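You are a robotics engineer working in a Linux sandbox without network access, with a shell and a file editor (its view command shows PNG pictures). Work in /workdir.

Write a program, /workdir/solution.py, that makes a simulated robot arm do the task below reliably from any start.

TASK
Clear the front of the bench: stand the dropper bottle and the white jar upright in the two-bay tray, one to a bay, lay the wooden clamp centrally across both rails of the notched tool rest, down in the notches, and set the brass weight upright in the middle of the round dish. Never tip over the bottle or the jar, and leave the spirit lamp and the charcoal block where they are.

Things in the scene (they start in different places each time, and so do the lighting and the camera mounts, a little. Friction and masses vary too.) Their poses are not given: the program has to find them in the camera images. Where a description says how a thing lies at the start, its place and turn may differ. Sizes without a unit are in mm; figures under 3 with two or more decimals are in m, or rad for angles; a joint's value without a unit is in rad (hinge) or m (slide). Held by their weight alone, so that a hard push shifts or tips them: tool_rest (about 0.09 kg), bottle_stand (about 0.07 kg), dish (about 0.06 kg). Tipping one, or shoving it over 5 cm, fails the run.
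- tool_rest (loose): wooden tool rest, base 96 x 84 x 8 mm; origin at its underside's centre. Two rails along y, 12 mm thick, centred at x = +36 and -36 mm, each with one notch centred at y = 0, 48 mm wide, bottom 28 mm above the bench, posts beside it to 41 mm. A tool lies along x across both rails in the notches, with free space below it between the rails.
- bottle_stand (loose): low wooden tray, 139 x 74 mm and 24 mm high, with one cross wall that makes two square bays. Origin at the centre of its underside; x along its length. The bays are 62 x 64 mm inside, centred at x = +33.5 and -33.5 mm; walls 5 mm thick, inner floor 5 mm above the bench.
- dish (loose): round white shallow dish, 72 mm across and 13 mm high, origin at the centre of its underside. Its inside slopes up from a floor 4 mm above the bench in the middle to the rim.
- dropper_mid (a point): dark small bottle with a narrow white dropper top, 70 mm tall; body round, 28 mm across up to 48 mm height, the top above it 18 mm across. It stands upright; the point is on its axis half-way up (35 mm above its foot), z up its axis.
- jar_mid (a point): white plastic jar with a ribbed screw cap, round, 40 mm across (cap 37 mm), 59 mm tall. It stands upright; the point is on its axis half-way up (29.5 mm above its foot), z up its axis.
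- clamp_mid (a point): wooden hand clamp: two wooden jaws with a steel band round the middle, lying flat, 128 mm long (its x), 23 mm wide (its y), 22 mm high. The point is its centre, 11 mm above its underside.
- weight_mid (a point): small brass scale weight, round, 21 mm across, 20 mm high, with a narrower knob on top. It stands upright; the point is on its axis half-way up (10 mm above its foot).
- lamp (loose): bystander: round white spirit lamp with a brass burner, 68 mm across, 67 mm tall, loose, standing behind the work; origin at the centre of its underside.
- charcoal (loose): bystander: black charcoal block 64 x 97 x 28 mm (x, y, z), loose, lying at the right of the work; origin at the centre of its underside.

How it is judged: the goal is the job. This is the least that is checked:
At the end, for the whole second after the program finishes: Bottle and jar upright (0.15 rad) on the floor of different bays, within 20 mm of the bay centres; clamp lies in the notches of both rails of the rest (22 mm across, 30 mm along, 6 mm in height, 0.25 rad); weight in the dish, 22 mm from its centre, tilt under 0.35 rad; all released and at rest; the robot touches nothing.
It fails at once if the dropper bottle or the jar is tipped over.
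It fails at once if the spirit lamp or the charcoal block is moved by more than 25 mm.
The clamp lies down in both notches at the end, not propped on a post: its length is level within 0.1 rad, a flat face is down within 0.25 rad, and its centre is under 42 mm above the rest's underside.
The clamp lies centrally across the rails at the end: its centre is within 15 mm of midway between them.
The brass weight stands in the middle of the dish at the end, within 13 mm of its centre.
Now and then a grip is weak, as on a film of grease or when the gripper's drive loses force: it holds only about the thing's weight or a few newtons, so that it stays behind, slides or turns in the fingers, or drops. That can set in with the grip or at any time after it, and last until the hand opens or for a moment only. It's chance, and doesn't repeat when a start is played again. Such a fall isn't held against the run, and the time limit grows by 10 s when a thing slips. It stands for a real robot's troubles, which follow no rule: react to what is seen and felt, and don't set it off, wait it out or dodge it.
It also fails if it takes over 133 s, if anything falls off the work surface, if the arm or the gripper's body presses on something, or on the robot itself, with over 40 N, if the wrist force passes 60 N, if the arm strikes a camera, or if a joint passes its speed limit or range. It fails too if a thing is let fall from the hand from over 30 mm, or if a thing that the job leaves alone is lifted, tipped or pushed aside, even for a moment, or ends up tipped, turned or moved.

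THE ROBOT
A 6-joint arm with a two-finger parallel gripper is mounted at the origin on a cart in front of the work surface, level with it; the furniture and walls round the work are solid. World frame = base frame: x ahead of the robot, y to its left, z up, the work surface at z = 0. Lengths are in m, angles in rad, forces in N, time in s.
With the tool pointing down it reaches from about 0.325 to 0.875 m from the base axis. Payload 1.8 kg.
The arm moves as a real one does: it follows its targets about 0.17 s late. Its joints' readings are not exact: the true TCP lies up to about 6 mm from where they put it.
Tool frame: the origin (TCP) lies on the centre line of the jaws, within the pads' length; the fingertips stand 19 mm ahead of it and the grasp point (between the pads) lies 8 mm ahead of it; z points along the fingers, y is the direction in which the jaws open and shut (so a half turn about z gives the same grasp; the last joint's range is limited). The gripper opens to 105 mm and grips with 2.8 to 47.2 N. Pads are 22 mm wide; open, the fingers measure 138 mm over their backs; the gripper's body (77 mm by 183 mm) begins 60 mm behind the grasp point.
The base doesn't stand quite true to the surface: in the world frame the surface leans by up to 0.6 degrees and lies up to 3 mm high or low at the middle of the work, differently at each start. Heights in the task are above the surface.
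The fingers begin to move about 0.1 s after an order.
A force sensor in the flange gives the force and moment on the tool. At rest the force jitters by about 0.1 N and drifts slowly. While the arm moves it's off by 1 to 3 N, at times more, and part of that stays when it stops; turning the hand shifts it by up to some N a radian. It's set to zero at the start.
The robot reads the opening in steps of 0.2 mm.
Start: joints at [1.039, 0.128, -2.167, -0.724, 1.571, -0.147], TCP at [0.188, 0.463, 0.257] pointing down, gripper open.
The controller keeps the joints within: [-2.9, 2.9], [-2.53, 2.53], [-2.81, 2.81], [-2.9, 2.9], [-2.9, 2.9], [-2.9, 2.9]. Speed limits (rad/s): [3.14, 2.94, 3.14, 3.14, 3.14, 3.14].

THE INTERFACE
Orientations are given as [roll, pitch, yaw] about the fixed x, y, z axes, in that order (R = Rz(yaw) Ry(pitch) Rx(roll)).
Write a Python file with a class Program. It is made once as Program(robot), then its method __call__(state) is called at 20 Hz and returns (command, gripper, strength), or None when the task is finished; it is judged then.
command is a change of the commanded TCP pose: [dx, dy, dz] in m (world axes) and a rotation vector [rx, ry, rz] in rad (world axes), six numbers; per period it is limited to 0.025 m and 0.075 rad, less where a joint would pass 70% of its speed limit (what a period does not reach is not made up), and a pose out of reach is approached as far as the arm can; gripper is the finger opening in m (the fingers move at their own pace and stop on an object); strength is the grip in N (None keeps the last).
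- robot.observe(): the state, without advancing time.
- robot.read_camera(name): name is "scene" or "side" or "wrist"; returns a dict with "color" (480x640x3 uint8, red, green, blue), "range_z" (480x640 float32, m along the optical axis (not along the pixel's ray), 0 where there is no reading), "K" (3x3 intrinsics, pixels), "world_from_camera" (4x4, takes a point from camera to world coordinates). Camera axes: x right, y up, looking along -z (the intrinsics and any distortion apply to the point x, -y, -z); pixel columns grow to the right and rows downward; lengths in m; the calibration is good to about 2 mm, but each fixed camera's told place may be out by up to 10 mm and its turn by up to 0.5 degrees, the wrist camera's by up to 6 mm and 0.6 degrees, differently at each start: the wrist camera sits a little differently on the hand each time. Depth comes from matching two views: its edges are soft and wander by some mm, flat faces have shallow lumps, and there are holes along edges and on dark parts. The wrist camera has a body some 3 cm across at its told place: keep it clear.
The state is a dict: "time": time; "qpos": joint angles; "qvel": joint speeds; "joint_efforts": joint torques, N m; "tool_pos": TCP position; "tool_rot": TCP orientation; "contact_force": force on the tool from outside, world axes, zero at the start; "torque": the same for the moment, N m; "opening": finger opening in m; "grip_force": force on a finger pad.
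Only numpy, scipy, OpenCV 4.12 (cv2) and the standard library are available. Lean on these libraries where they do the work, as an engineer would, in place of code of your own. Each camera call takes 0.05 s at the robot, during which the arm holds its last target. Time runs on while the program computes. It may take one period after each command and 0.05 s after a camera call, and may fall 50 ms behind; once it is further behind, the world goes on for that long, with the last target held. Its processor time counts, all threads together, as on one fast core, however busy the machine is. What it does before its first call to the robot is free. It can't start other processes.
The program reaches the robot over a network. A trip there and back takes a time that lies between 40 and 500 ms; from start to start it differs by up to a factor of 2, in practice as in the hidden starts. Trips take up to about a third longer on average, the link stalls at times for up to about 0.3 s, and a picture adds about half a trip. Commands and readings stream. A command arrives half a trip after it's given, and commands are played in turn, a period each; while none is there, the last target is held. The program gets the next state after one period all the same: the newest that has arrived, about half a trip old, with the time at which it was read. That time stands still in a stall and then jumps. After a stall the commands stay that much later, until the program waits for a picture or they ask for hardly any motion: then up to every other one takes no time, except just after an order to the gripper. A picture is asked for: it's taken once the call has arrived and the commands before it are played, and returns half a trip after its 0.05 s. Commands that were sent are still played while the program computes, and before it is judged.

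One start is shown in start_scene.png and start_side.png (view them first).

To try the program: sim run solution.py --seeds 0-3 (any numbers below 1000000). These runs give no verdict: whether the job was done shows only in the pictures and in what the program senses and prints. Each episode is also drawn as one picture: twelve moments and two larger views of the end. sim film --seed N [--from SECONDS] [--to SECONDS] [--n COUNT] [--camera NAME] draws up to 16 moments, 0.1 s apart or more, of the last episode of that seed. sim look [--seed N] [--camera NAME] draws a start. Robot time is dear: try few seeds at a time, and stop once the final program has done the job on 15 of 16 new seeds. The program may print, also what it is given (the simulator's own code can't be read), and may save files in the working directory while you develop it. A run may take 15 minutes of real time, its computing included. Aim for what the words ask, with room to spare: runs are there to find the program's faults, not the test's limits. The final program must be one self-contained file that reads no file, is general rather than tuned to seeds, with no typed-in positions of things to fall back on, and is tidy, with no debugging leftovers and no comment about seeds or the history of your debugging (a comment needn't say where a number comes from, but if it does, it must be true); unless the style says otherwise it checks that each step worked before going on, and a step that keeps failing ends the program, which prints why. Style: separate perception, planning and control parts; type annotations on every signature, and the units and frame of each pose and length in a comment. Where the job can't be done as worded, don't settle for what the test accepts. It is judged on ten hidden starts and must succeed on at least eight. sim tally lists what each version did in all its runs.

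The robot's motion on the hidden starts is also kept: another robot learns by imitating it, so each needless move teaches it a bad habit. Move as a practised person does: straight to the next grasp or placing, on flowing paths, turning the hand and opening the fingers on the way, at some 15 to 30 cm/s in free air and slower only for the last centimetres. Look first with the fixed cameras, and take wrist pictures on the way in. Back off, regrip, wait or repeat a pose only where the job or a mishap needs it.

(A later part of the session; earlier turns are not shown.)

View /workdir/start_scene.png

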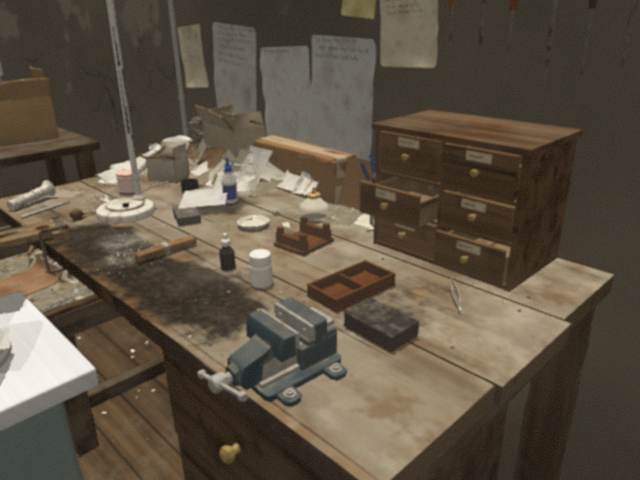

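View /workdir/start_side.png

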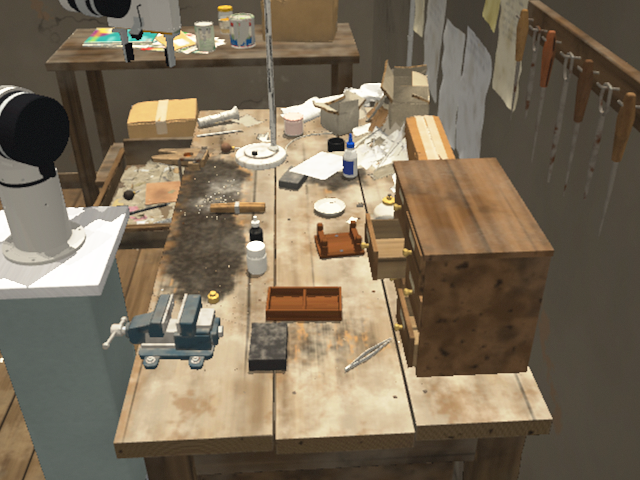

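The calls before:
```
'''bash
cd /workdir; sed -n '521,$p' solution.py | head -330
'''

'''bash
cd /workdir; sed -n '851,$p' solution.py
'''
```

```text
    def lost(self) -> list[Shape]:
        """The things with no known pose."""
        return [shape for shape in SHAPES if shape not in self.poses]

    def forget(self, shape: Shape) -> None:
        """Drop a thing's pose."""
        self.poses.pop(shape, None)
        self.exact.discard(shape)

    def unexplained(self, points: Array, margin: float, but: Shape | None = None) -> Array:
        """Which points (bench frame) lie over `margin` m from all known things, bar `but`."""
        free = np.ones(len(points), bool)
        for shape, pose in self.poses.items():
            if shape is not but:
                near = self._near(shape, pose, points, margin if shape in self.exact else 2.5 * margin)
                free[near] = False
        return free

    @staticmethod
    def _near(shape: Shape, pose: Pose, points: Array, margin: float) -> Array:
        """Indices of the points (bench frame) within `margin` m of the thing."""
        radius = np.linalg.norm(shape.half) + margin
        close = np.flatnonzero((np.abs(points[:, X] - pose[X]) < radius) & (np.abs(points[:, Y] - pose[Y]) < radius))
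        return close[shape.distance(to_local(pose.astype(np.float32), points[close])) < margin]

    def search(self, views: Sequence[View], shapes: Sequence[Shape]) -> None:
        """Look for these lost things anywhere in the pictures."""
        points = np.vstack([view.points for view in views])
        areas = np.concatenate([view.areas for view in views])
        for colour in dict.fromkeys(shape.colour for shape in shapes):
            own = np.concatenate([view.classes[colour] for view in views])
            foreign = vote_grid(points[~own], areas[~own])
            own[own] = self.unexplained(points[own], 0.004)
            # One thing can pass for another of its colour, so they are searched for in every order.
            orders = itertools.permutations(shape for shape in shapes if shape.colour == colour)
            outcomes = [self._search_in_turn(order, points[own], areas[own], foreign) for order in orders]
            self.poses.update(max(outcomes, key=lambda outcome: outcome[0])[1])
        self.clutter = self.clutter[self.unexplained(self.clutter, 0.008)]

    def _search_in_turn(self, shapes: Sequence[Shape], points: Array, areas: Array,
                        foreign: Array) -> tuple[float, dict[Shape, Pose]]:
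        """The total score and the poses (bench frame) when each thing takes its points from the rest."""
        total, poses, areas = 0.0, {}, areas.copy()
        for shape in shapes:
            fallen = shape in self.moved
            # An item that the hand has lost is not among what stood on the bench from the start.
            new = ~np.isfinite(self.bystanders.query(points[:, :2], distance_upper_bound=0.012)[0]) if fallen else 1
            score, pose = self.finders[shape].search(vote_grid(points, areas * new), foreign, fallen)
            if score > 0.15:
                total, poses[shape] = total + score, pose
                areas[self._near(shape, pose, points, 0.01)] = 0
        return total, poses

    def refine(self, view: View, shape: Shape) -> bool:
        """Measure a thing in a wrist picture, near where it is expected; True if it is there."""
        guess = self.poses[shape]
        points = view.points_like(shape)
        points = points[self._near(shape, guess, points, 0.03)]
        points = points[self.unexplained(points, 0.002, but=shape)]
        if len(points) < 30:
            return False
        pose = fit_standing(shape, points, np.r_[guess[:2], shape.half[Z], guess[3:]] if guess[PITCH] else guess)
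        seen, missing = view.evidence(shape, pose)
        if shape in self.moved and (seen < 0.5 or missing > 0.05):
            tumbled = fit_tumbled(shape, points, guess)
            if np.dot(view.evidence(shape, tumbled), [1, -2]) > seen - 2 * missing + 0.05:
                pose = tumbled
        if not view.confirms(shape, pose):
            return False
        self.poses[shape] = pose
        self.exact.add(shape)
        return True

    def update(self, view: View, wanted: Sequence[Shape], load: Load | None = None) -> None:
        """From a wrist picture, measure the wanted things and rough ones in plain view, look for lost
        ones, and note the obstacles."""
        before, first = dict(self.poses), not self.exact
        for shape, pose in before.items():
            if shape not in self.poses or (shape in self.exact and shape not in wanted):
                continue
            seen, missing = view.evidence(shape, pose)
            if shape in wanted or seen + missing > 0.5:
                if not self.refine(view, shape) and missing > max(0.15, 0.7 * seen):
                    self._doubt(shape)
        lost = [shape for shape in self.lost() if load is None or shape is not load.shape]
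        if lost:
            self.search([view], lost)
        for shape in self.poses.keys() & lost:
            if not self.refine(view, shape):
                self.forget(shape)
        if first and self.exact & before.keys():
            self._shift_rough(np.mean([self.poses[shape] - before[shape] for shape in self.exact & before.keys()], 0)[:2])
        self._update_clutter(view, load)

    def _doubt(self, shape: Shape) -> None:
        """Forget a thing that is not where it was thought, and any it may have been confused with."""
        for other in [other for other in self.poses if other.colour == shape.colour == "red" and other not in self.exact]:
            self.forget(other)
        self.forget(shape)

    def _shift_rough(self, shift: Array) -> None:
        """Move all that only the fixed cameras have seen by their common error (m, level)."""
        if np.hypot(*shift) < 0.025:
            self.clutter[:, :2] += shift
            for shape in self.poses.keys() - self.exact:
                self.poses[shape] = self.poses[shape] + np.r_[shift, 0, 0, 0]

    def sketch_clutter(self, views: Sequence[View]) -> None:
        """Take up the obstacles in the fixed cameras' pictures, without the stray points behind edges."""
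        tops = highest_points(np.vstack([view.obstacle_points(0.018) for view in views]), 1)
        tops = tops[self.unexplained(tops, 0.008)]
        self.clutter = tops[KDTree(tops[:, :2]).query_ball_point(tops[:, :2], 0.013, return_length=True) >= 6]
        self.bystanders = KDTree(self.clutter[:, :2], copy_data=True)

    def _update_clutter(self, view: View, load: Load | None) -> None:
        """Take up the obstacles in a wrist picture, and drop those it sees through."""
        points = view.obstacle_points(0.008)
        if load is not None:
            points = points[load.shape.distance(to_local(load.pose, view.in_hand_frame(points))) > 0.015]
        kept = self.clutter[~(view.depth_beyond(self.clutter, view.nearest) > 0.004)]
        tops = highest_points(np.vstack([kept, highest_points(points, 3)]), 1)
        self.clutter = tops[self.unexplained(tops, 0.008)]

    def obstacles(self, *but: Shape) -> Array:
        """Points (m, bench frame) on everything that stands on the bench, bar the things named."""
        things = [to_parent(pose, shape.samples[shape.normals[:, Z] > -0.5][::2])
                  for shape, pose in self.poses.items() if shape not in but]
        return np.vstack([self.clutter, *things]).astype(np.float32)

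    def seats(self, item: Shape) -> list[Pose]:
        """The poses (bench frame) at which the item may stand in its fixture."""
        errand = ERRANDS[item]
        base = self.poses[errand.fixture]
        height = errand.floor + item.half[Z] - errand.fixture.half[Z]
        return [np.r_[to_parent(base, np.array([x, 0, height])), base[YAW], 0] for x in errand.seats]

    def free_seats(self, item: Shape) -> list[Pose]:
        """The item's seats that no other item has taken, the far one first."""
        fixture = ERRANDS[item].fixture
        if fixture not in self.poses:
            return []
        others = [pose for shape, pose in self.poses.items()
                  if shape in ERRANDS and shape is not item and ERRANDS[shape].fixture is fixture]
        seats = [seat for seat in self.seats(item) if all(np.hypot(*(pose - seat)[:2]) > 0.03 for pose in others)]
        return sorted(seats, key=lambda seat: -np.hypot(seat[X], seat[Y]))

    def is_done(self, item: Shape) -> bool:
        """Whether the item has been seen standing properly in its fixture."""
        errand = ERRANDS[item]
        if not {item, errand.fixture} <= self.exact:
            return False
        errors = [self.poses[item] - seat for seat in self.free_seats(item)]
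        return any(np.hypot(error[X], error[Y]) < errand.tolerance and abs(error[Z]) < 0.004
                   and abs(error[PITCH]) < (0.12 if item.round else 0.06)
                   and (item.round or abs(wrapped(error[YAW], np.pi)) < 0.15) for error in errors)


# ======================================================================================
# Planning
# ======================================================================================

WANTED_CLEARANCE = 0.018  # m round the arm, the hand and its load
LEAST_CLEARANCE = 0.002  # m
APPROACH_GAPS = (0.009, 0.005)  # m between each pad and an item on the way in: with room, and without
RELEASE_GAP = 0.0035  # m that each finger opens to let go
TIP_HEIGHT = 0.004  # m: the least height of the fingertips over what an item rests on
RELEASE_HEIGHT = 0.0003  # m above its seat at which an item is let go
SHORT_OF_SEAT = 0.022  # m behind a seat from which the camera sees its fixture past the load
MAX_PITCH = 0.85  # rad of the hand
MAX_CARRY_TILT = 0.35  # rad of the bottle or the jar in the hand
MAX_TWIST = 2.3  # rad of the hand's yaw from the base joint's
NEAREST_PASS = 0.39  # m from the base axis to the TCP on its way

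# To pass under the lamp's head, the upper arm must lean out at least this far (rad) at these angles
# of the base joint (rad). The head ends near the second angle; the ramp makes the way in smooth.
DUCK_SWINGS = (-0.55, -0.28)
DUCK_LEANS = (0.35, 0.915)
LAMP_POINTS = np.vstack([np.linspace(corner, following, 30) + [0, 0, height] for height in (0.0, 0.015, 0.03)
                         for corner, following in zip(LAMP_HEAD, np.roll(LAMP_HEAD, 1, axis=0))])

PERIOD = 0.05  # s between commands
SPEED = 0.30  # m/s in free air
CLOSE_SPEED = 0.035  # m/s at the end of a way in
ACCELERATION = 0.8  # m/s^2
TURN_RADIUS = 0.25  # m of travel that count as much as one radian of turn
CORNER = 0.014  # m: the scale on which a path's corners are rounded
PATH_STEP = 0.002  # m between a path's poses


class Posture:
    """How the arm stands for hand poses (..., 5). Its points are (out, up) in m, in the arm's plane."""

    def __init__(self, hands: Array) -> None:
        axis = rotation(hands)[..., Z]
        x, y, z = np.moveaxis(hands[..., :3] + HAND_LENGTH * axis, -1, 0)
        radius = np.maximum(np.hypot(x, y), 2 * WRIST_OFFSET)
        self.swing = np.arctan2(y, x) - np.arcsin(WRIST_OFFSET / radius)  # rad, the base joint
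        slope = np.arctan2(axis[..., X] * np.cos(self.swing) + axis[..., Y] * np.sin(self.swing), axis[..., Z])
        self.hand_root = np.stack([np.sqrt(radius ** 2 - WRIST_OFFSET ** 2), z], -1)
        self.wrist = self.hand_root + WRIST_LINK * np.stack([-np.cos(slope), np.sin(slope)], -1)
        out, up = self.wrist[..., 0], self.wrist[..., 1] - SHOULDER_Z
        span = np.hypot(out, up)
        cosine = (UPPER_ARM ** 2 + span ** 2 - FOREARM ** 2) / (2 * UPPER_ARM * span)
        self.lean = np.arctan2(out, up) - np.arccos(np.clip(cosine, -1, 1))  # rad, the upper arm from upright
        self.elbow = UPPER_ARM * np.stack([np.sin(self.lean), np.cos(self.lean)], -1) + [0, SHOULDER_Z]
        self.possible = ((out > 0.125) & (span > 0.142) & (span < 0.68) & (np.abs(hands[..., PITCH]) <= MAX_PITCH)
                         & (np.abs(hands[..., YAW] - self.swing) < MAX_TWIST))
        self.lean_lacking = np.interp(self.swing, DUCK_SWINGS, DUCK_LEANS) - self.lean  # rad, to pass the lamp

    def clears_lamp(self) -> Array:
        """Whether the elbow keeps clear of the lamp's head, for each of n postures."""
        return self.clearance(self.elbow, (-0.09, 0.165), LAMP_POINTS) > 0.014

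    def clearance(self, centres: Array, left: tuple[float, float], points: Array) -> Array:
        """Least distance in m from points (bench frame) to a joint housing in each of n postures.

        The housing is a drum about `centres` (n, 2) that spans `left` m to the left of the arm's plane.
        """
        radius = 0.05
        x, y, z = points[(points[:, Z] > centres[:, 1].min() - radius - 2 * WANTED_CLEARANCE)
                         & (points[:, X] < centres[:, 0].max() + 0.2)].T
        cos, sin = np.cos(self.swing)[:, None], np.sin(self.swing)[:, None]
        across = np.hypot(x * cos + y * sin - centres[:, :1], z - centres[:, 1:]) - radius
        along = np.abs(y * cos - x * sin - np.mean(left)) - np.ptp(left) / 2
        return np.hypot(np.maximum(across, 0), np.maximum(along, 0)).min(1, initial=2 * WANTED_CLEARANCE)


def ducking_pitch(hands: Array) -> Array:
    """The change of pitch in rad (zero or less) that brings the elbow under the lamp, for poses (n, 5)."""
    changes = np.arange(25) * -0.05
    trials = np.repeat(hands[:, None], len(changes), axis=1)
    trials[..., PITCH] += changes
    lacking = np.minimum.accumulate(Posture(trials).lean_lacking, axis=1)
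    return np.array([np.interp(0, -row, changes) if row[0] > 0 else 0.0 for row in lacking])


def ducked(hands: Array) -> Array:
    """Hand poses (n, 5), leant towards the base as far as the lamp demands."""
    return hands + ducking_pitch(hands)[:, None] * np.eye(5)[PITCH]


def clearances(hands: Array, boxes: Array, obstacles: Array) -> Array:
    """Distance in m to the obstacles from each box (hand frame) and the arm's housings: (poses, parts)."""
    cap = 2 * WANTED_CLEARANCE
    radius = 0.13 + 0.1 * np.abs(hands[:, PITCH]).max()
    low, high = hands[:, :3].min(0) - [radius, radius, 0.11], hands[:, :3].max(0) + [radius, radius, 1]
    local = to_local(hands.astype(np.float32), obstacles[within(obstacles, low, high)])
    x, y, z = np.ascontiguousarray(np.moveaxis(local, -1, 0))
    result = np.full((len(hands), len(boxes)), cap)
    for column, box in enumerate(boxes):
        close = np.nonzero((z > box[4] - cap) & (x > box[0] - cap) & (x < box[1] + cap)
                           & (y > box[2] - cap) & (y < box[3] + cap))
        np.minimum.at(result[:, column], close[0], box_distance(x[close], y[close], z[close], box))
    arm = Posture(hands)
    return np.c_[result, arm.clearance(arm.wrist, (-0.09, 0.125), obstacles),
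                 arm.clearance(0.6 * arm.wrist + 0.4 * arm.hand_root, (0.025, 0.12), obstacles)]


@dataclass(frozen=True)
class Choice:
    """A pose for the hand at an item or a seat, and how poor it is."""

    hand: Pose  # bench frame
    opening: float  # m
    cost: float


def choose(options: Sequence[tuple[Pose, float]], now: Pose, openings: Sequence[float],
           obstacles: Array) -> Choice | None:
    """Of hand poses, each with a cost of its own, and openings (m): the best mix of room round
    them and little motion from `now`."""
    poses, own_costs = (np.array(column) for column in zip(*options))
    above = ducked(raised(poses, 0.06))
    usable = Posture(poses).possible & Posture(above).possible & (Posture(raised(poses, 0.015)).lean_lacking < 0)
    if not usable.any():
        return None
    poses, above, own_costs = poses[usable], above[usable], own_costs[usable]
    travel = np.linalg.norm(poses[:, :2] - now[:2], axis=1)
    turn = np.abs(poses[:, YAW] - now[YAW])
    motion = (travel + 0.02 * turn + 0.25 * np.maximum(turn - travel / TURN_RADIUS, 0)
              + 0.05 * np.maximum(np.abs(poses[:, YAW]) - 0.4, 0) + 0.1 * np.abs(poses[:, PITCH])
              + 0.3 * np.maximum(np.abs(above[:, PITCH]) - 0.45, 0))
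    best = None
    for narrowed, opening in enumerate(openings):
        room = clearances(poses, hand_boxes(opening), obstacles)
        costs = own_costs + motion + 0.2 * narrowed + 0.6 * (np.maximum(1 - room / WANTED_CLEARANCE, 0) ** 2).sum(1)
        costs[room.min(1) < LEAST_CLEARANCE] = np.inf
        index = np.argmin(costs)
        if costs[index] < (best.cost if best else np.inf):
            best = Choice(poses[index], opening, float(costs[index]))
        if best and room[index].min() > WANTED_CLEARANCE / 2:
            break
    return best


def any_yaw(now: Pose) -> Array:
    """Yaws in rad over a good half turn, the present one among them if it is in that range."""
    return wrapped(now[YAW], np.pi / 12) + np.arange(-7, 8) * np.pi / 12


def lowest_tip(hand: Pose) -> float:
    """Height in m of the fingertips' lowest corner, bench frame."""
    return hand[Z] + FINGERTIP_Z * np.cos(hand[PITCH]) - PAD_HALF_WIDTH * abs(np.sin(hand[PITCH]))


def extent(shape: Shape, pose: Pose) -> tuple[float, float]:
    """Heights in m of a thing's lowest and highest point, bench frame."""
    heights = to_parent(pose, shape.samples)[:, Z]
    return float(heights.min()), float(heights.max())


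def grasp_options(item: Shape, pose: Pose, lean: float, now: Pose) -> list[tuple[Pose, float]]:
    """Hand poses (bench frame) round the item that will be pitched by `lean` rad once it is level,
    with their costs. In a tight spot the clamp may be held higher, and off its middle."""
    if item.round and not pose[PITCH]:
        angles = [(yaw, lean) for yaw in any_yaw(now)]
    else:
        angles = [(wrapped(pose[YAW]) + k * np.pi, pose[PITCH] * (-1) ** k + lean) for k in (-1, 0, 1)]
    # Where the hand is on the item: m along it, m higher than usual, and the cost of that.
    holds = [(0, 0, 0)] if item.round else [(0, 0, 0), (0, 0.005, 0.1), (0.01, 0.005, 0.15), (-0.01, 0.005, 0.15)]
    floor = max(extent(item, pose)[0], 0.0)
    height = ERRANDS[item].tips - item.half[Z] - lowest_tip(np.array([0, 0, -GRASP_Z * np.cos(lean), 0, lean]))
    if item.round and pose[PITCH]:
        height = min(height, 0.2 * item.half[Z])
    options = []
    for (yaw, pitch), (along, higher, cost) in itertools.product(angles, holds):
        grip = to_parent(pose, np.array([along, 0, height + higher]))
        hand = np.r_[to_parent(np.r_[grip, yaw, pitch], np.array([0, 0, -GRASP_Z])), yaw, pitch]
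        options.append((raised(hand, max(floor + TIP_HEIGHT - lowest_tip(hand), 0)), cost))
    return options
```

```text


def load_after_grasp(item: Shape, pose: Pose, hand: Pose) -> Load:
    """Where an item at `pose` ends up in the hand at `hand` (both bench frame) as the jaws shut."""
    x, _, z = to_local(hand, pose[None, :3])[0]
    pitch = pose[PITCH] * np.sign(np.cos(pose[YAW] - hand[YAW])) - hand[PITCH]
    return Load(item, np.array([x, 0.0, z, 0.0, pitch]))


def placing_options(load: Load, seat: Pose, tilt: float, now: Pose) -> list[tuple[Pose, float]]:
    """Hand poses (bench frame) that put the load on the seat `tilt` rad short of level, with their costs.

    A round item rights itself when let go; the clamp turns level in the fingers as it is set down.
    """
    item, pitch = load.shape, tilt - load.pose[PITCH]
    centre = seat[:3] + [0, 0, RELEASE_HEIGHT + abs(tilt) * item.half[X] * item.round]
    yaws = any_yaw(now) if item.round else wrapped(seat[YAW]) + np.arange(-1, 2) * np.pi
    hands = [np.r_[to_parent(np.r_[centre, yaw, pitch], -load.pose[:3]), yaw, pitch] for yaw in yaws]
    least_tip = seat[Z] - item.half[Z] + ERRANDS[item].tips - 0.002
    return [(raised(hand, max(least_tip - lowest_tip(hand), 0)), abs(tilt)) for hand in hands]


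def plan_placing(scene: Scene, load: Load, seats: Sequence[Pose], now: Pose, most_tilt: float) -> Choice | None:
    """The best hand pose for letting go of the load, tilted as little as may be (`most_tilt` rad at
    most), on the first of the seats (bench frame) that has room."""
    opening = 2 * (load.shape.half[Y] + RELEASE_GAP)
    obstacles = scene.obstacles(load.shape, ERRANDS[load.shape].fixture)  # the grasp leaves room for the fixture
    tilts = sorted(spread(most_tilt, 1 + 2 * int(np.ceil(most_tilt / 0.08))), key=abs)
    choices = (choose(placing_options(load, seat, tilt, now), now, [opening], obstacles)
               for tilt in tilts for seat in seats)
    return next(filter(None, choices), None)


def plan_grasp(scene: Scene, item: Shape, now: Pose) -> Choice | None:
    """The best grasp of an item from which it can also be put in its place, if there is one."""
    pose, obstacles = scene.poses[item], scene.obstacles(item)
    if abs(pose[PITCH]) < 0.05:
        leans, most_tilt = (0.0, -0.12, -0.22, -0.32, -0.42), 0.0
    else:
        leans, most_tilt = sorted(spread(1.3, 27), key=abs), ERRANDS[item].tilt
    openings = [2 * (item.half[Y] + gap) for gap in APPROACH_GAPS]
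    best, best_total = None, np.inf
    for lean in leans:
        grasp = choose(grasp_options(item, pose, lean, now), now, openings, obstacles)
        placing = grasp and plan_placing(scene, load_after_grasp(item, pose, grasp.hand),
                                         scene.free_seats(item), grasp.hand, most_tilt)
        if placing and grasp.cost + placing.cost >= best_total:
            break
        if placing:
            best, best_total = grasp, grasp.cost + placing.cost
    return best


def smooth_path(corners: Sequence[Pose], duck: bool = True) -> Array:
    """Poses (bench frame) along a polyline with its corners rounded, the hand pitching evenly on the
    way and, if `duck`, further where the lamp demands."""
    corners = np.array(corners)
    along = np.r_[0, np.cumsum(np.linalg.norm(np.diff(corners[:, :3], axis=0), axis=1) + 1e-9)]
    share = np.linspace(0, 1, max(int(along[-1] / PATH_STEP), 12))
    path = np.stack([np.interp(share * along[-1], along, column) for column in corners.T], -1)
    path[:, PITCH] = corners[0, PITCH] + (corners[-1, PITCH] - corners[0, PITCH]) * share ** 2 * (3 - 2 * share)
    radius = np.hypot(path[:, X], path[:, Y])
    path[:, :2] *= np.maximum(min(NEAREST_PASS, radius[0], radius[-1]) / radius, 1)[:, None]
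    if duck:
        path[1:-1] = ducked(path[1:-1])
    sigma = min(CORNER / PATH_STEP, len(path) / 8)
    pad = int(4 * sigma) + 1
    padded = np.pad(path, ((pad, pad), (0, 0)), "reflect", reflect_type="odd")
    return gaussian_filter1d(padded, sigma, axis=0)[pad:-pad]


def plan_hover(goal: Pose, height: float, boxes: Array, obstacles: Array) -> Pose:
    """The lowest pose at least `height` m over the goal that has room all round."""
    poses = ducked(np.array([raised(goal, height + extra) for extra in np.arange(6) * 0.01]))
    room = np.minimum(clearances(poses, boxes, obstacles).min(1), 0.8 * WANTED_CLEARANCE)
    return poses[np.argmax(room - ~Posture(poses).possible)]


def plan_route(start: Pose, goal: Pose, rise: float, boxes: Array, obstacles: Array,
               load: Load | None = None) -> Array | None:
    """The shortest clear arch from start to goal that begins with a lift of `rise` m, if there is one."""
    chord = goal - start
    length = np.hypot(chord[X], chord[Y])
    sideways = np.array([-chord[Y], chord[X], 0, 0, 0]) / (length + 1e-6)
    duck = Posture(start).lean_lacking < 0.1  # otherwise the elbow is still drawn back behind the lamp
    most_tilt = np.inf
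    if load is not None and load.shape in (BOTTLE, JAR):
        most_tilt = max(MAX_CARRY_TILT, *(abs(end[PITCH] + load.pose[PITCH]) + 0.1 for end in (start, goal)))
    arches = itertools.product((0.0, 0.015, 0.03, 0.05, 0.075, 0.11), (0.0, -0.04, 0.04, -0.08, 0.08))
    best, best_lack = None, WANTED_CLEARANCE / 2
    for extra, bow in sorted(arches, key=lambda arch: arch[0] + 0.8 * abs(arch[1])):
        first = raised(start, (rise + CORNER + 0.6 * extra) if rise else 0.6 * extra * duck)
        middle = [raised(first + share * (goal - first) + bow * sideways, 0.05 * length + extra * weight)
                  for share, weight in ((0.3, 0.6), (0.75, 0.9))]
        path = smooth_path([start, first, *middle, goal], duck)
        probes = path[np.linspace(min(int(rise / PATH_STEP), len(path) - 1), len(path) - 1, 24).astype(int)]
        arm = Posture(probes)
        if (not arm.possible.all() or not arm.clears_lamp().all()
                or (load is not None and np.abs(probes[:, PITCH] + load.pose[PITCH]).max() > most_tilt)):
            continue
        room = clearances(probes, boxes, obstacles)
        # Near its ends a path cannot have more room than they have.
        allowed = [room[end] + 0.2 * np.linalg.norm(probes[:, :2] - probes[end, :2], axis=1)[:, None] for end in (0, -1)]
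        lack = (np.minimum(np.minimum(*allowed), WANTED_CLEARANCE) - room).max()
        if lack < best_lack:
            best, best_lack = path, lack
        if lack < 0.003:
            break
    return best


def plan_way_in(start: Pose, goal: Pose, straight: float, boxes: Array, obstacles: Array) -> Array | None:
    """The path from a hover down to the goal, its last `straight` m vertical, if there is one."""
    if np.hypot(*(goal - start)[:2]) < 0.045 and abs((goal - start)[YAW]) < 0.3:
        return smooth_path([start, raised(goal, min(straight, 0.7 * (start - goal)[Z])), goal])
    over = plan_route(start, plan_hover(goal, straight + 0.015, boxes, obstacles), 0.0, boxes, obstacles)
    return None if over is None else np.vstack([over, smooth_path([over[-1], goal])[1:]])


def rise_needed(scene: Scene, hand: Pose) -> float:
    """How far in m the open hand must go straight up to be clear of an item between the fingers."""
    tops = [extent(shape, pose)[1] for shape, pose in scene.poses.items()
            if shape in ERRANDS and np.hypot(*(pose - hand)[:2]) < 0.04]
    return max([top + 0.008 - lowest_tip(hand) for top in tops] + [0.0])


@dataclass(frozen=True)
class Fetch:
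    """The way to the next item."""

    item: Shape
    grasp: Pose  # of the hand, bench frame
    route: Array  # hand poses (bench frame) up to a hover over the grasp
    opening: float  # m, at the hover


def plan_next(scene: Scene, items: Iterable[Shape], now: Pose) -> Fetch | None:
    """The way to the item that is handiest to take next, if any can be taken."""
    if scene.moved.intersection(scene.lost()):
        return None  # a dropped item could be knocked over unseen, so it must be found first
    grasps = {item: plan_grasp(scene, item, now) for item in items if item in scene.poses}
    obstacles = scene.obstacles()
    # Tall items go a little sooner, as they are in the way of the others.
    for item in sorted(filter(grasps.get, grasps), key=lambda item: grasps[item].cost - 2 * item.half[Z]):
        grasp = grasps[item]
        vague = item not in scene.exact and (item in scene.moved or not scene.exact)
        opening = grasp.opening + 0.03 * vague  # wider if the fingers might hide the item
        depth = extent(item, scene.poses[item])[1] - lowest_tip(grasp.hand)
        hover = plan_hover(grasp.hand, max(depth + 0.022, 0.05), hand_boxes(opening), obstacles)
        route = plan_route(now, hover, rise_needed(scene, now), hand_boxes(opening), obstacles)
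        if route is not None:
            return Fetch(item, grasp.hand, route, opening)
    return None


def timed(path: Array, gentle_end: bool) -> Array:
    """One pose per period along a path, from rest to rest, within the speed and acceleration limits."""
    scaled = path * [1, 1, 1, TURN_RADIUS, TURN_RADIUS]
    s = np.r_[0, np.cumsum(np.linalg.norm(np.diff(scaled, axis=0), axis=1) + 1e-7)]
    bend = np.linalg.norm(np.gradient(np.gradient(path[:, :3], s, axis=0), s, axis=0), axis=1)
    limit = np.minimum(SPEED ** 2, 2 * ACCELERATION / (bend + 1e-6))  # speed squared
    if gentle_end:
        limit = np.minimum(limit, (CLOSE_SPEED + 4 * np.maximum(s[-1] - s - 0.003, 0)) ** 2)
    limit[[0, -1]] = 0
    ramp = 2 * ACCELERATION * s
    limit = np.minimum(np.minimum.accumulate(limit - ramp) + ramp,
                       np.minimum.accumulate((limit + ramp)[::-1])[::-1] - ramp)
    speed = np.sqrt(np.maximum(limit, 0))
    times = np.r_[0, np.cumsum(2 * np.diff(s) / (speed[1:] + speed[:-1] + 1e-6))]
    ticks = np.linspace(0, times[-1], int(np.ceil(times[-1] / PERIOD)) + 1)[1:]
    return np.stack([np.interp(ticks, times, column) for column in path.T], -1)


# ======================================================================================
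# Control
# ======================================================================================

GRIP = 15.0  # N
CONTACT_FORCE = 7.0  # N of change that mean the hand or its load has met something
SLIP_TRAVEL = 0.0015  # m that the fingers close further when an item slips
MAX_TRIES = 5


class Arm:
    """Streams hand poses and finger orders to the robot."""

    def __init__(self, state: dict[str, Any]) -> None:
        self.state = state
        self.bench_z = 0.0  # m, world: the bench top near the hand
        self.opening = FULL_OPENING  # m, as ordered
        self._target = hand_matrix(state)  # world from hand, as ordered
        self._pose = self.measured()  # world frame, as ordered

    @property
    def pose(self) -> Pose:
        """The hand's ordered pose, bench frame."""
        return raised(self._pose, -self.bench_z)

    def measured(self) -> Pose:
        """The hand's pose as last read, bench frame."""
        _, pitch, yaw = self.state["tool_rot"]
        return raised(np.r_[self.state["tool_pos"], yaw, pitch], -self.bench_z)

    def step(self, pose: Pose) -> Command:
        """The command that takes the hand's target to `pose` (bench frame)."""
        self._pose = raised(pose, self.bench_z)
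        turn = Rotation.from_matrix(rotation(pose) @ self._target[:3, :3].T).as_rotvec()
        shift = self._pose[:3] - self._target[:3, 3]
        self._target[:3, :3], self._target[:3, 3] = rotation(pose), self._pose[:3]
        return np.r_[shift, turn], self.opening, GRIP

    def follow(self, poses: Array, stop: Callable[[], bool] | None = None) -> Steps:
        """Go through poses, a period each; returns False if `stop` cut that short."""
        for pose in poses:
            if stop is not None and stop():
                return False
            yield self.step(pose)
        return True

    def wait(self, until: Callable[[], bool], longest: float) -> Steps:
        """Hold still until a condition is met, `longest` s at most; returns whether it was."""
        for _ in range(round(longest / PERIOD)):
            if until():
                return True
            yield self.step(self.pose)
        return until()

    def travel(self, path: Array, opening: float, after: float, stop: Callable[[], bool] | None = None) -> Steps:
        """Follow a path in free air, setting the opening (m) once `after` m from its start."""
        poses = timed(path, gentle_end=False)
        leaving = np.cumprod(np.linalg.norm(poses[:, :3] - path[0, :3], axis=1) < after).astype(bool)
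        if not (yield from self.follow(poses[leaving], stop)):
            return False
        self.opening = opening
        return (yield from self.follow(poses[~leaving], stop))

    def descend(self, path: Array, stop: Callable[[], bool] = lambda: False) -> Steps:
        """Follow a way in, easing off at a touch; returns whether the hand got all the way down."""
        calm = self.state["contact_force"]

        def touched() -> bool:
            return bool(np.linalg.norm(self.state["contact_force"] - calm) > CONTACT_FORCE)

        def arrived() -> bool:
            return bool(np.linalg.norm((self.measured() - path[-1])[:3]) < 0.006)

        if (yield from self.follow(timed(path, gentle_end=True), lambda: touched() or stop())):
            yield from self.wait(lambda: touched() or arrived(), 1.5)
        down = arrived()
        if touched() or stop():
            yield self.step(raised(self.pose, max(self.measured()[Z] - self.pose[Z], 0)))
        return down and not stop()

    def close(self) -> Steps:
        """Shut the fingers; returns whether they came to rest with a firm grip."""
        self.opening = 0.0
        recent = [self.state["opening"]]

        def gripping() -> bool:
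            recent.append(self.state["opening"])
            return self.state["grip_force"] > 0.6 * GRIP and abs(recent[-1] - recent[-2]) < 0.0005

        return (yield from self.wait(gripping, 1.3))

    def release(self, opening: float) -> Steps:
        """Order the fingers to open to `opening` m, and give them time to start."""
        self.opening = opening
        yield from self.follow(np.tile(self.pose, (4, 1)))


class Program:
    """Runs the job: looks, picks the next item, moves it, and checks each step."""

    def __init__(self, robot: Any) -> None:
        self.scene = Scene()
        self.robot = robot
        self.arm = Arm(robot.observe())
        self.mount: WristMount | None = None
        self.steps = self._job()

    def __call__(self, state: dict[str, Any]) -> Command | None:
        self.arm.state = state
        try:
            return next(self.steps, None)
        except GiveUp as reason:
            print(f"Stopping, the job is not done: {reason}.")
            return None

    def _job(self) -> Steps:
        self.mount = WristMount(self.robot.read_camera("wrist"), self.arm.state)
        self.scene.sketch_clutter(self._look_with_fixed_cameras())
        failures: Counter[str] = Counter()
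        while items := [item for item in ERRANDS if not self.scene.is_done(item)]:
            plan = plan_next(self.scene, items, self.arm.pose)
            task = f"moving the {plan.item.name}" if plan else f"finding what to do with {len(items)} left"
            try:
                if plan is None:
                    yield from self._look_again(items, failures[task])
                else:
                    load, origin = yield from self._pick(plan)
                    yield from self._place(load, origin)
            except Mishap as mishap:
                print(f"{self.arm.state['time']:.1f} s, {task}: {mishap}.")
                failures[task] += 1
                if failures[task] >= MAX_TRIES:
                    yield from self._withdraw()
                    raise GiveUp(f"{task} failed {MAX_TRIES} times, last because {mishap}") from mishap
        yield from self._withdraw()
        print(f"{self.arm.state['time']:.1f} s: all four things were seen in their places.")

    def _look_with_fixed_cameras(self, but: Shape | None = None) -> list[View]:
        """Search both fixed cameras' pictures for whatever has no known pose, bar an item in the hand."""
        views = [View(self.robot.read_camera(name), self.arm.state) for name in ("side", "scene")]
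        self.scene.search(views, [shape for shape in self.scene.lost() if shape is not but])
        return views

    def _wrist_view(self) -> View:
        """Take a wrist picture, and the bench's height from it."""
        picture = self.robot.read_camera("wrist")
        self.arm.state = self.robot.observe()
        view = View(picture, self.arm.state, self.mount)
        self.arm.bench_z = view.bench_z
        return view

    def _withdraw(self) -> Steps:
        """Lift the hand clear of the work."""
        start = self.arm.pose
        goal = ducked(raised(start, rise_needed(self.scene, start) + 0.02)[None])[0]
        if rise_needed(self.scene, start):
            yield from self.arm.follow(timed(smooth_path([start, goal]), gentle_end=False))

    def _look_again(self, items: Sequence[Shape], tries: int) -> Steps:
        """Search for what is missing or hemmed in: with the fixed cameras, then from above."""
        scene, arm = self.scene, self.arm
        if scene.lost():
            self._look_with_fixed_cameras()
            if plan_next(scene, items, arm.pose):
                return
        middle = (WORK_LOW + WORK_HIGH) / 2
        spots = [arm.pose[:2], *(middle + [0, side] for side in (-0.14, 0.0, 0.14))]
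        for spot in np.roll(spots, -tries, axis=0):
            rise = rise_needed(scene, arm.pose)
            route = plan_route(arm.pose, ducked(np.r_[spot, 0.16, 0, 0][None])[0], rise,
                               hand_boxes(FULL_OPENING), scene.obstacles())
            if route is not None:
                yield from arm.travel(route, FULL_OPENING, rise)
                self.scene.update(self._wrist_view(), items)
                break
        if not plan_next(scene, items, arm.pose):
            lost = ", ".join(shape.name for shape in self.scene.lost())
            raise Mishap(f"not found: {lost}" if lost else "there is no room for the hand")

    def _pick(self, fetch: Fetch) -> Steps:
        """Go to an item, measure it on the way in, and grip it; returns the load and where it lay."""
        scene, arm, item = self.scene, self.arm, fetch.item
        yield from arm.travel(fetch.route, fetch.opening, rise_needed(scene, arm.pose))
        view = self._wrist_view()
        scene.update(view, [item])
        if item not in scene.exact or not view.confirms(item, scene.poses[item]):
            raise Mishap("it is not where it was expected")
        pose, grasp = scene.poses[item], plan_grasp(scene, item, fetch.grasp)
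        if grasp is None:
            raise Mishap("there is no room for the fingers")
        depth = extent(item, pose)[1] - lowest_tip(grasp.hand)  # m of the item above the fingertips
        way_in = plan_way_in(arm.pose, grasp.hand, depth + 0.008, hand_boxes(grasp.opening), scene.obstacles())
        if way_in is None:
            raise Mishap("there is no clear way in")
        scene.moved.add(item)
        arm.opening = grasp.opening
        if not (yield from arm.descend(way_in)):
            raise Mishap("the hand met something on the way in")
        firm = yield from arm.close()
        if not firm or abs(arm.state["opening"] - 2 * item.half[Y]) > 0.008:
            yield from arm.release(grasp.opening)
            yield from arm.wait(lambda: arm.state["opening"] > grasp.opening - 0.003, 1.0)
            raise Mishap("the fingers missed it" if firm else "the grip is weak")
        scene.forget(item)
        return load_after_grasp(item, pose, arm.measured()), pose

    def _place(self, load: Load, origin: Pose) -> Steps:
        """Carry the load to its fixture, measure both on the way in, set it down and check it."""
        scene, arm, item = self.scene, self.arm, load.shape
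        fixture = ERRANDS[item].fixture
        depth = 2 * fixture.half[Z] - ERRANDS[item].floor  # m that the item goes down into the fixture
        rise = max(2 * item.half[Z] - ERRANDS[item].tips, 0.02)
        width, hovering = arm.state["opening"], False

        def slipped() -> bool:
            return arm.state["opening"] < width - SLIP_TRAVEL

        for attempt in range(2 * MAX_TRIES):
            goal = self._setting_down(load, origin)
            obstacles, boxes = scene.obstacles(), np.vstack([hand_boxes(width), load.box()])
            if hovering or (attempt and np.hypot(*(goal - arm.pose)[:2]) < 0.004):
                path, hovering = plan_way_in(arm.pose, goal, depth + 0.008, boxes, obstacles), False
                if path is not None and (yield from arm.descend(path, slipped)):
                    break
            else:
                short = goal - SHORT_OF_SEAT * np.array([np.cos(goal[YAW]), np.sin(goal[YAW]), 0, 0, 0])
                hover = plan_hover(short, max(depth + 0.024, 0.04), boxes, obstacles)
                path = plan_route(arm.pose, hover, rise, boxes, obstacles, load)
                if path is None:
                    raise GiveUp(f"there is no clear way to carry the {item.name}")
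                hovering = yield from arm.travel(path, 0.0, 0.0, slipped)
            view = self._wrist_view()
            rise, width = 0.0, arm.state["opening"]
            load = locate_load(view, load) if width > 0.002 else None
            scene.update(view, [fixture], load)
            if load is None:
                raise Mishap("it slipped out of the fingers")
            if fixture not in scene.poses:
                self._look_with_fixed_cameras(but=item)
                hovering = False
        else:
            raise GiveUp(f"the {item.name} cannot be set down")
        yield from self._let_go(load, width)
        if not scene.is_done(item):
            raise Mishap(f"it is not yet properly in the {fixture.name}")

    def _setting_down(self, load: Load, origin: Pose) -> Pose:
        """The hand's pose (bench frame) for letting go of the load: in its fixture or, if it has
        turned too far in the fingers for that, back where it lay, to be gripped anew."""
        item = load.shape
        most_tilt = ERRANDS[item].tilt
        back = np.array([origin[X], origin[Y], max(extent(item, origin)[0], 0) + item.half[Z], origin[YAW], 0])
        choice = (plan_placing(self.scene, load, self.scene.free_seats(item), self.arm.pose, most_tilt)
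                  or plan_placing(self.scene, load, [back], self.arm.pose, 1.6 * most_tilt))
        if choice is None:
            raise GiveUp(f"there is no way to set the {item.name} down as it is held")
        return choice.hand

    def _let_go(self, load: Load, width: float) -> Steps:
        """Open the fingers from `width` m, and see where the item has come to rest."""
        item, hand = load.shape, self.arm.pose
        opening = max(width, 2 * item.half[Y]) + 2 * RELEASE_GAP
        yield from self.arm.release(opening)
        self.scene.poses[item] = np.r_[to_parent(hand, load.pose[:3]), hand[YAW], 0.0]
        self.scene.update(self._wrist_view(), [item, ERRANDS[item].fixture])
        yield from self.arm.wait(lambda: self.arm.state["opening"] > opening - 0.004, 1.0)
```

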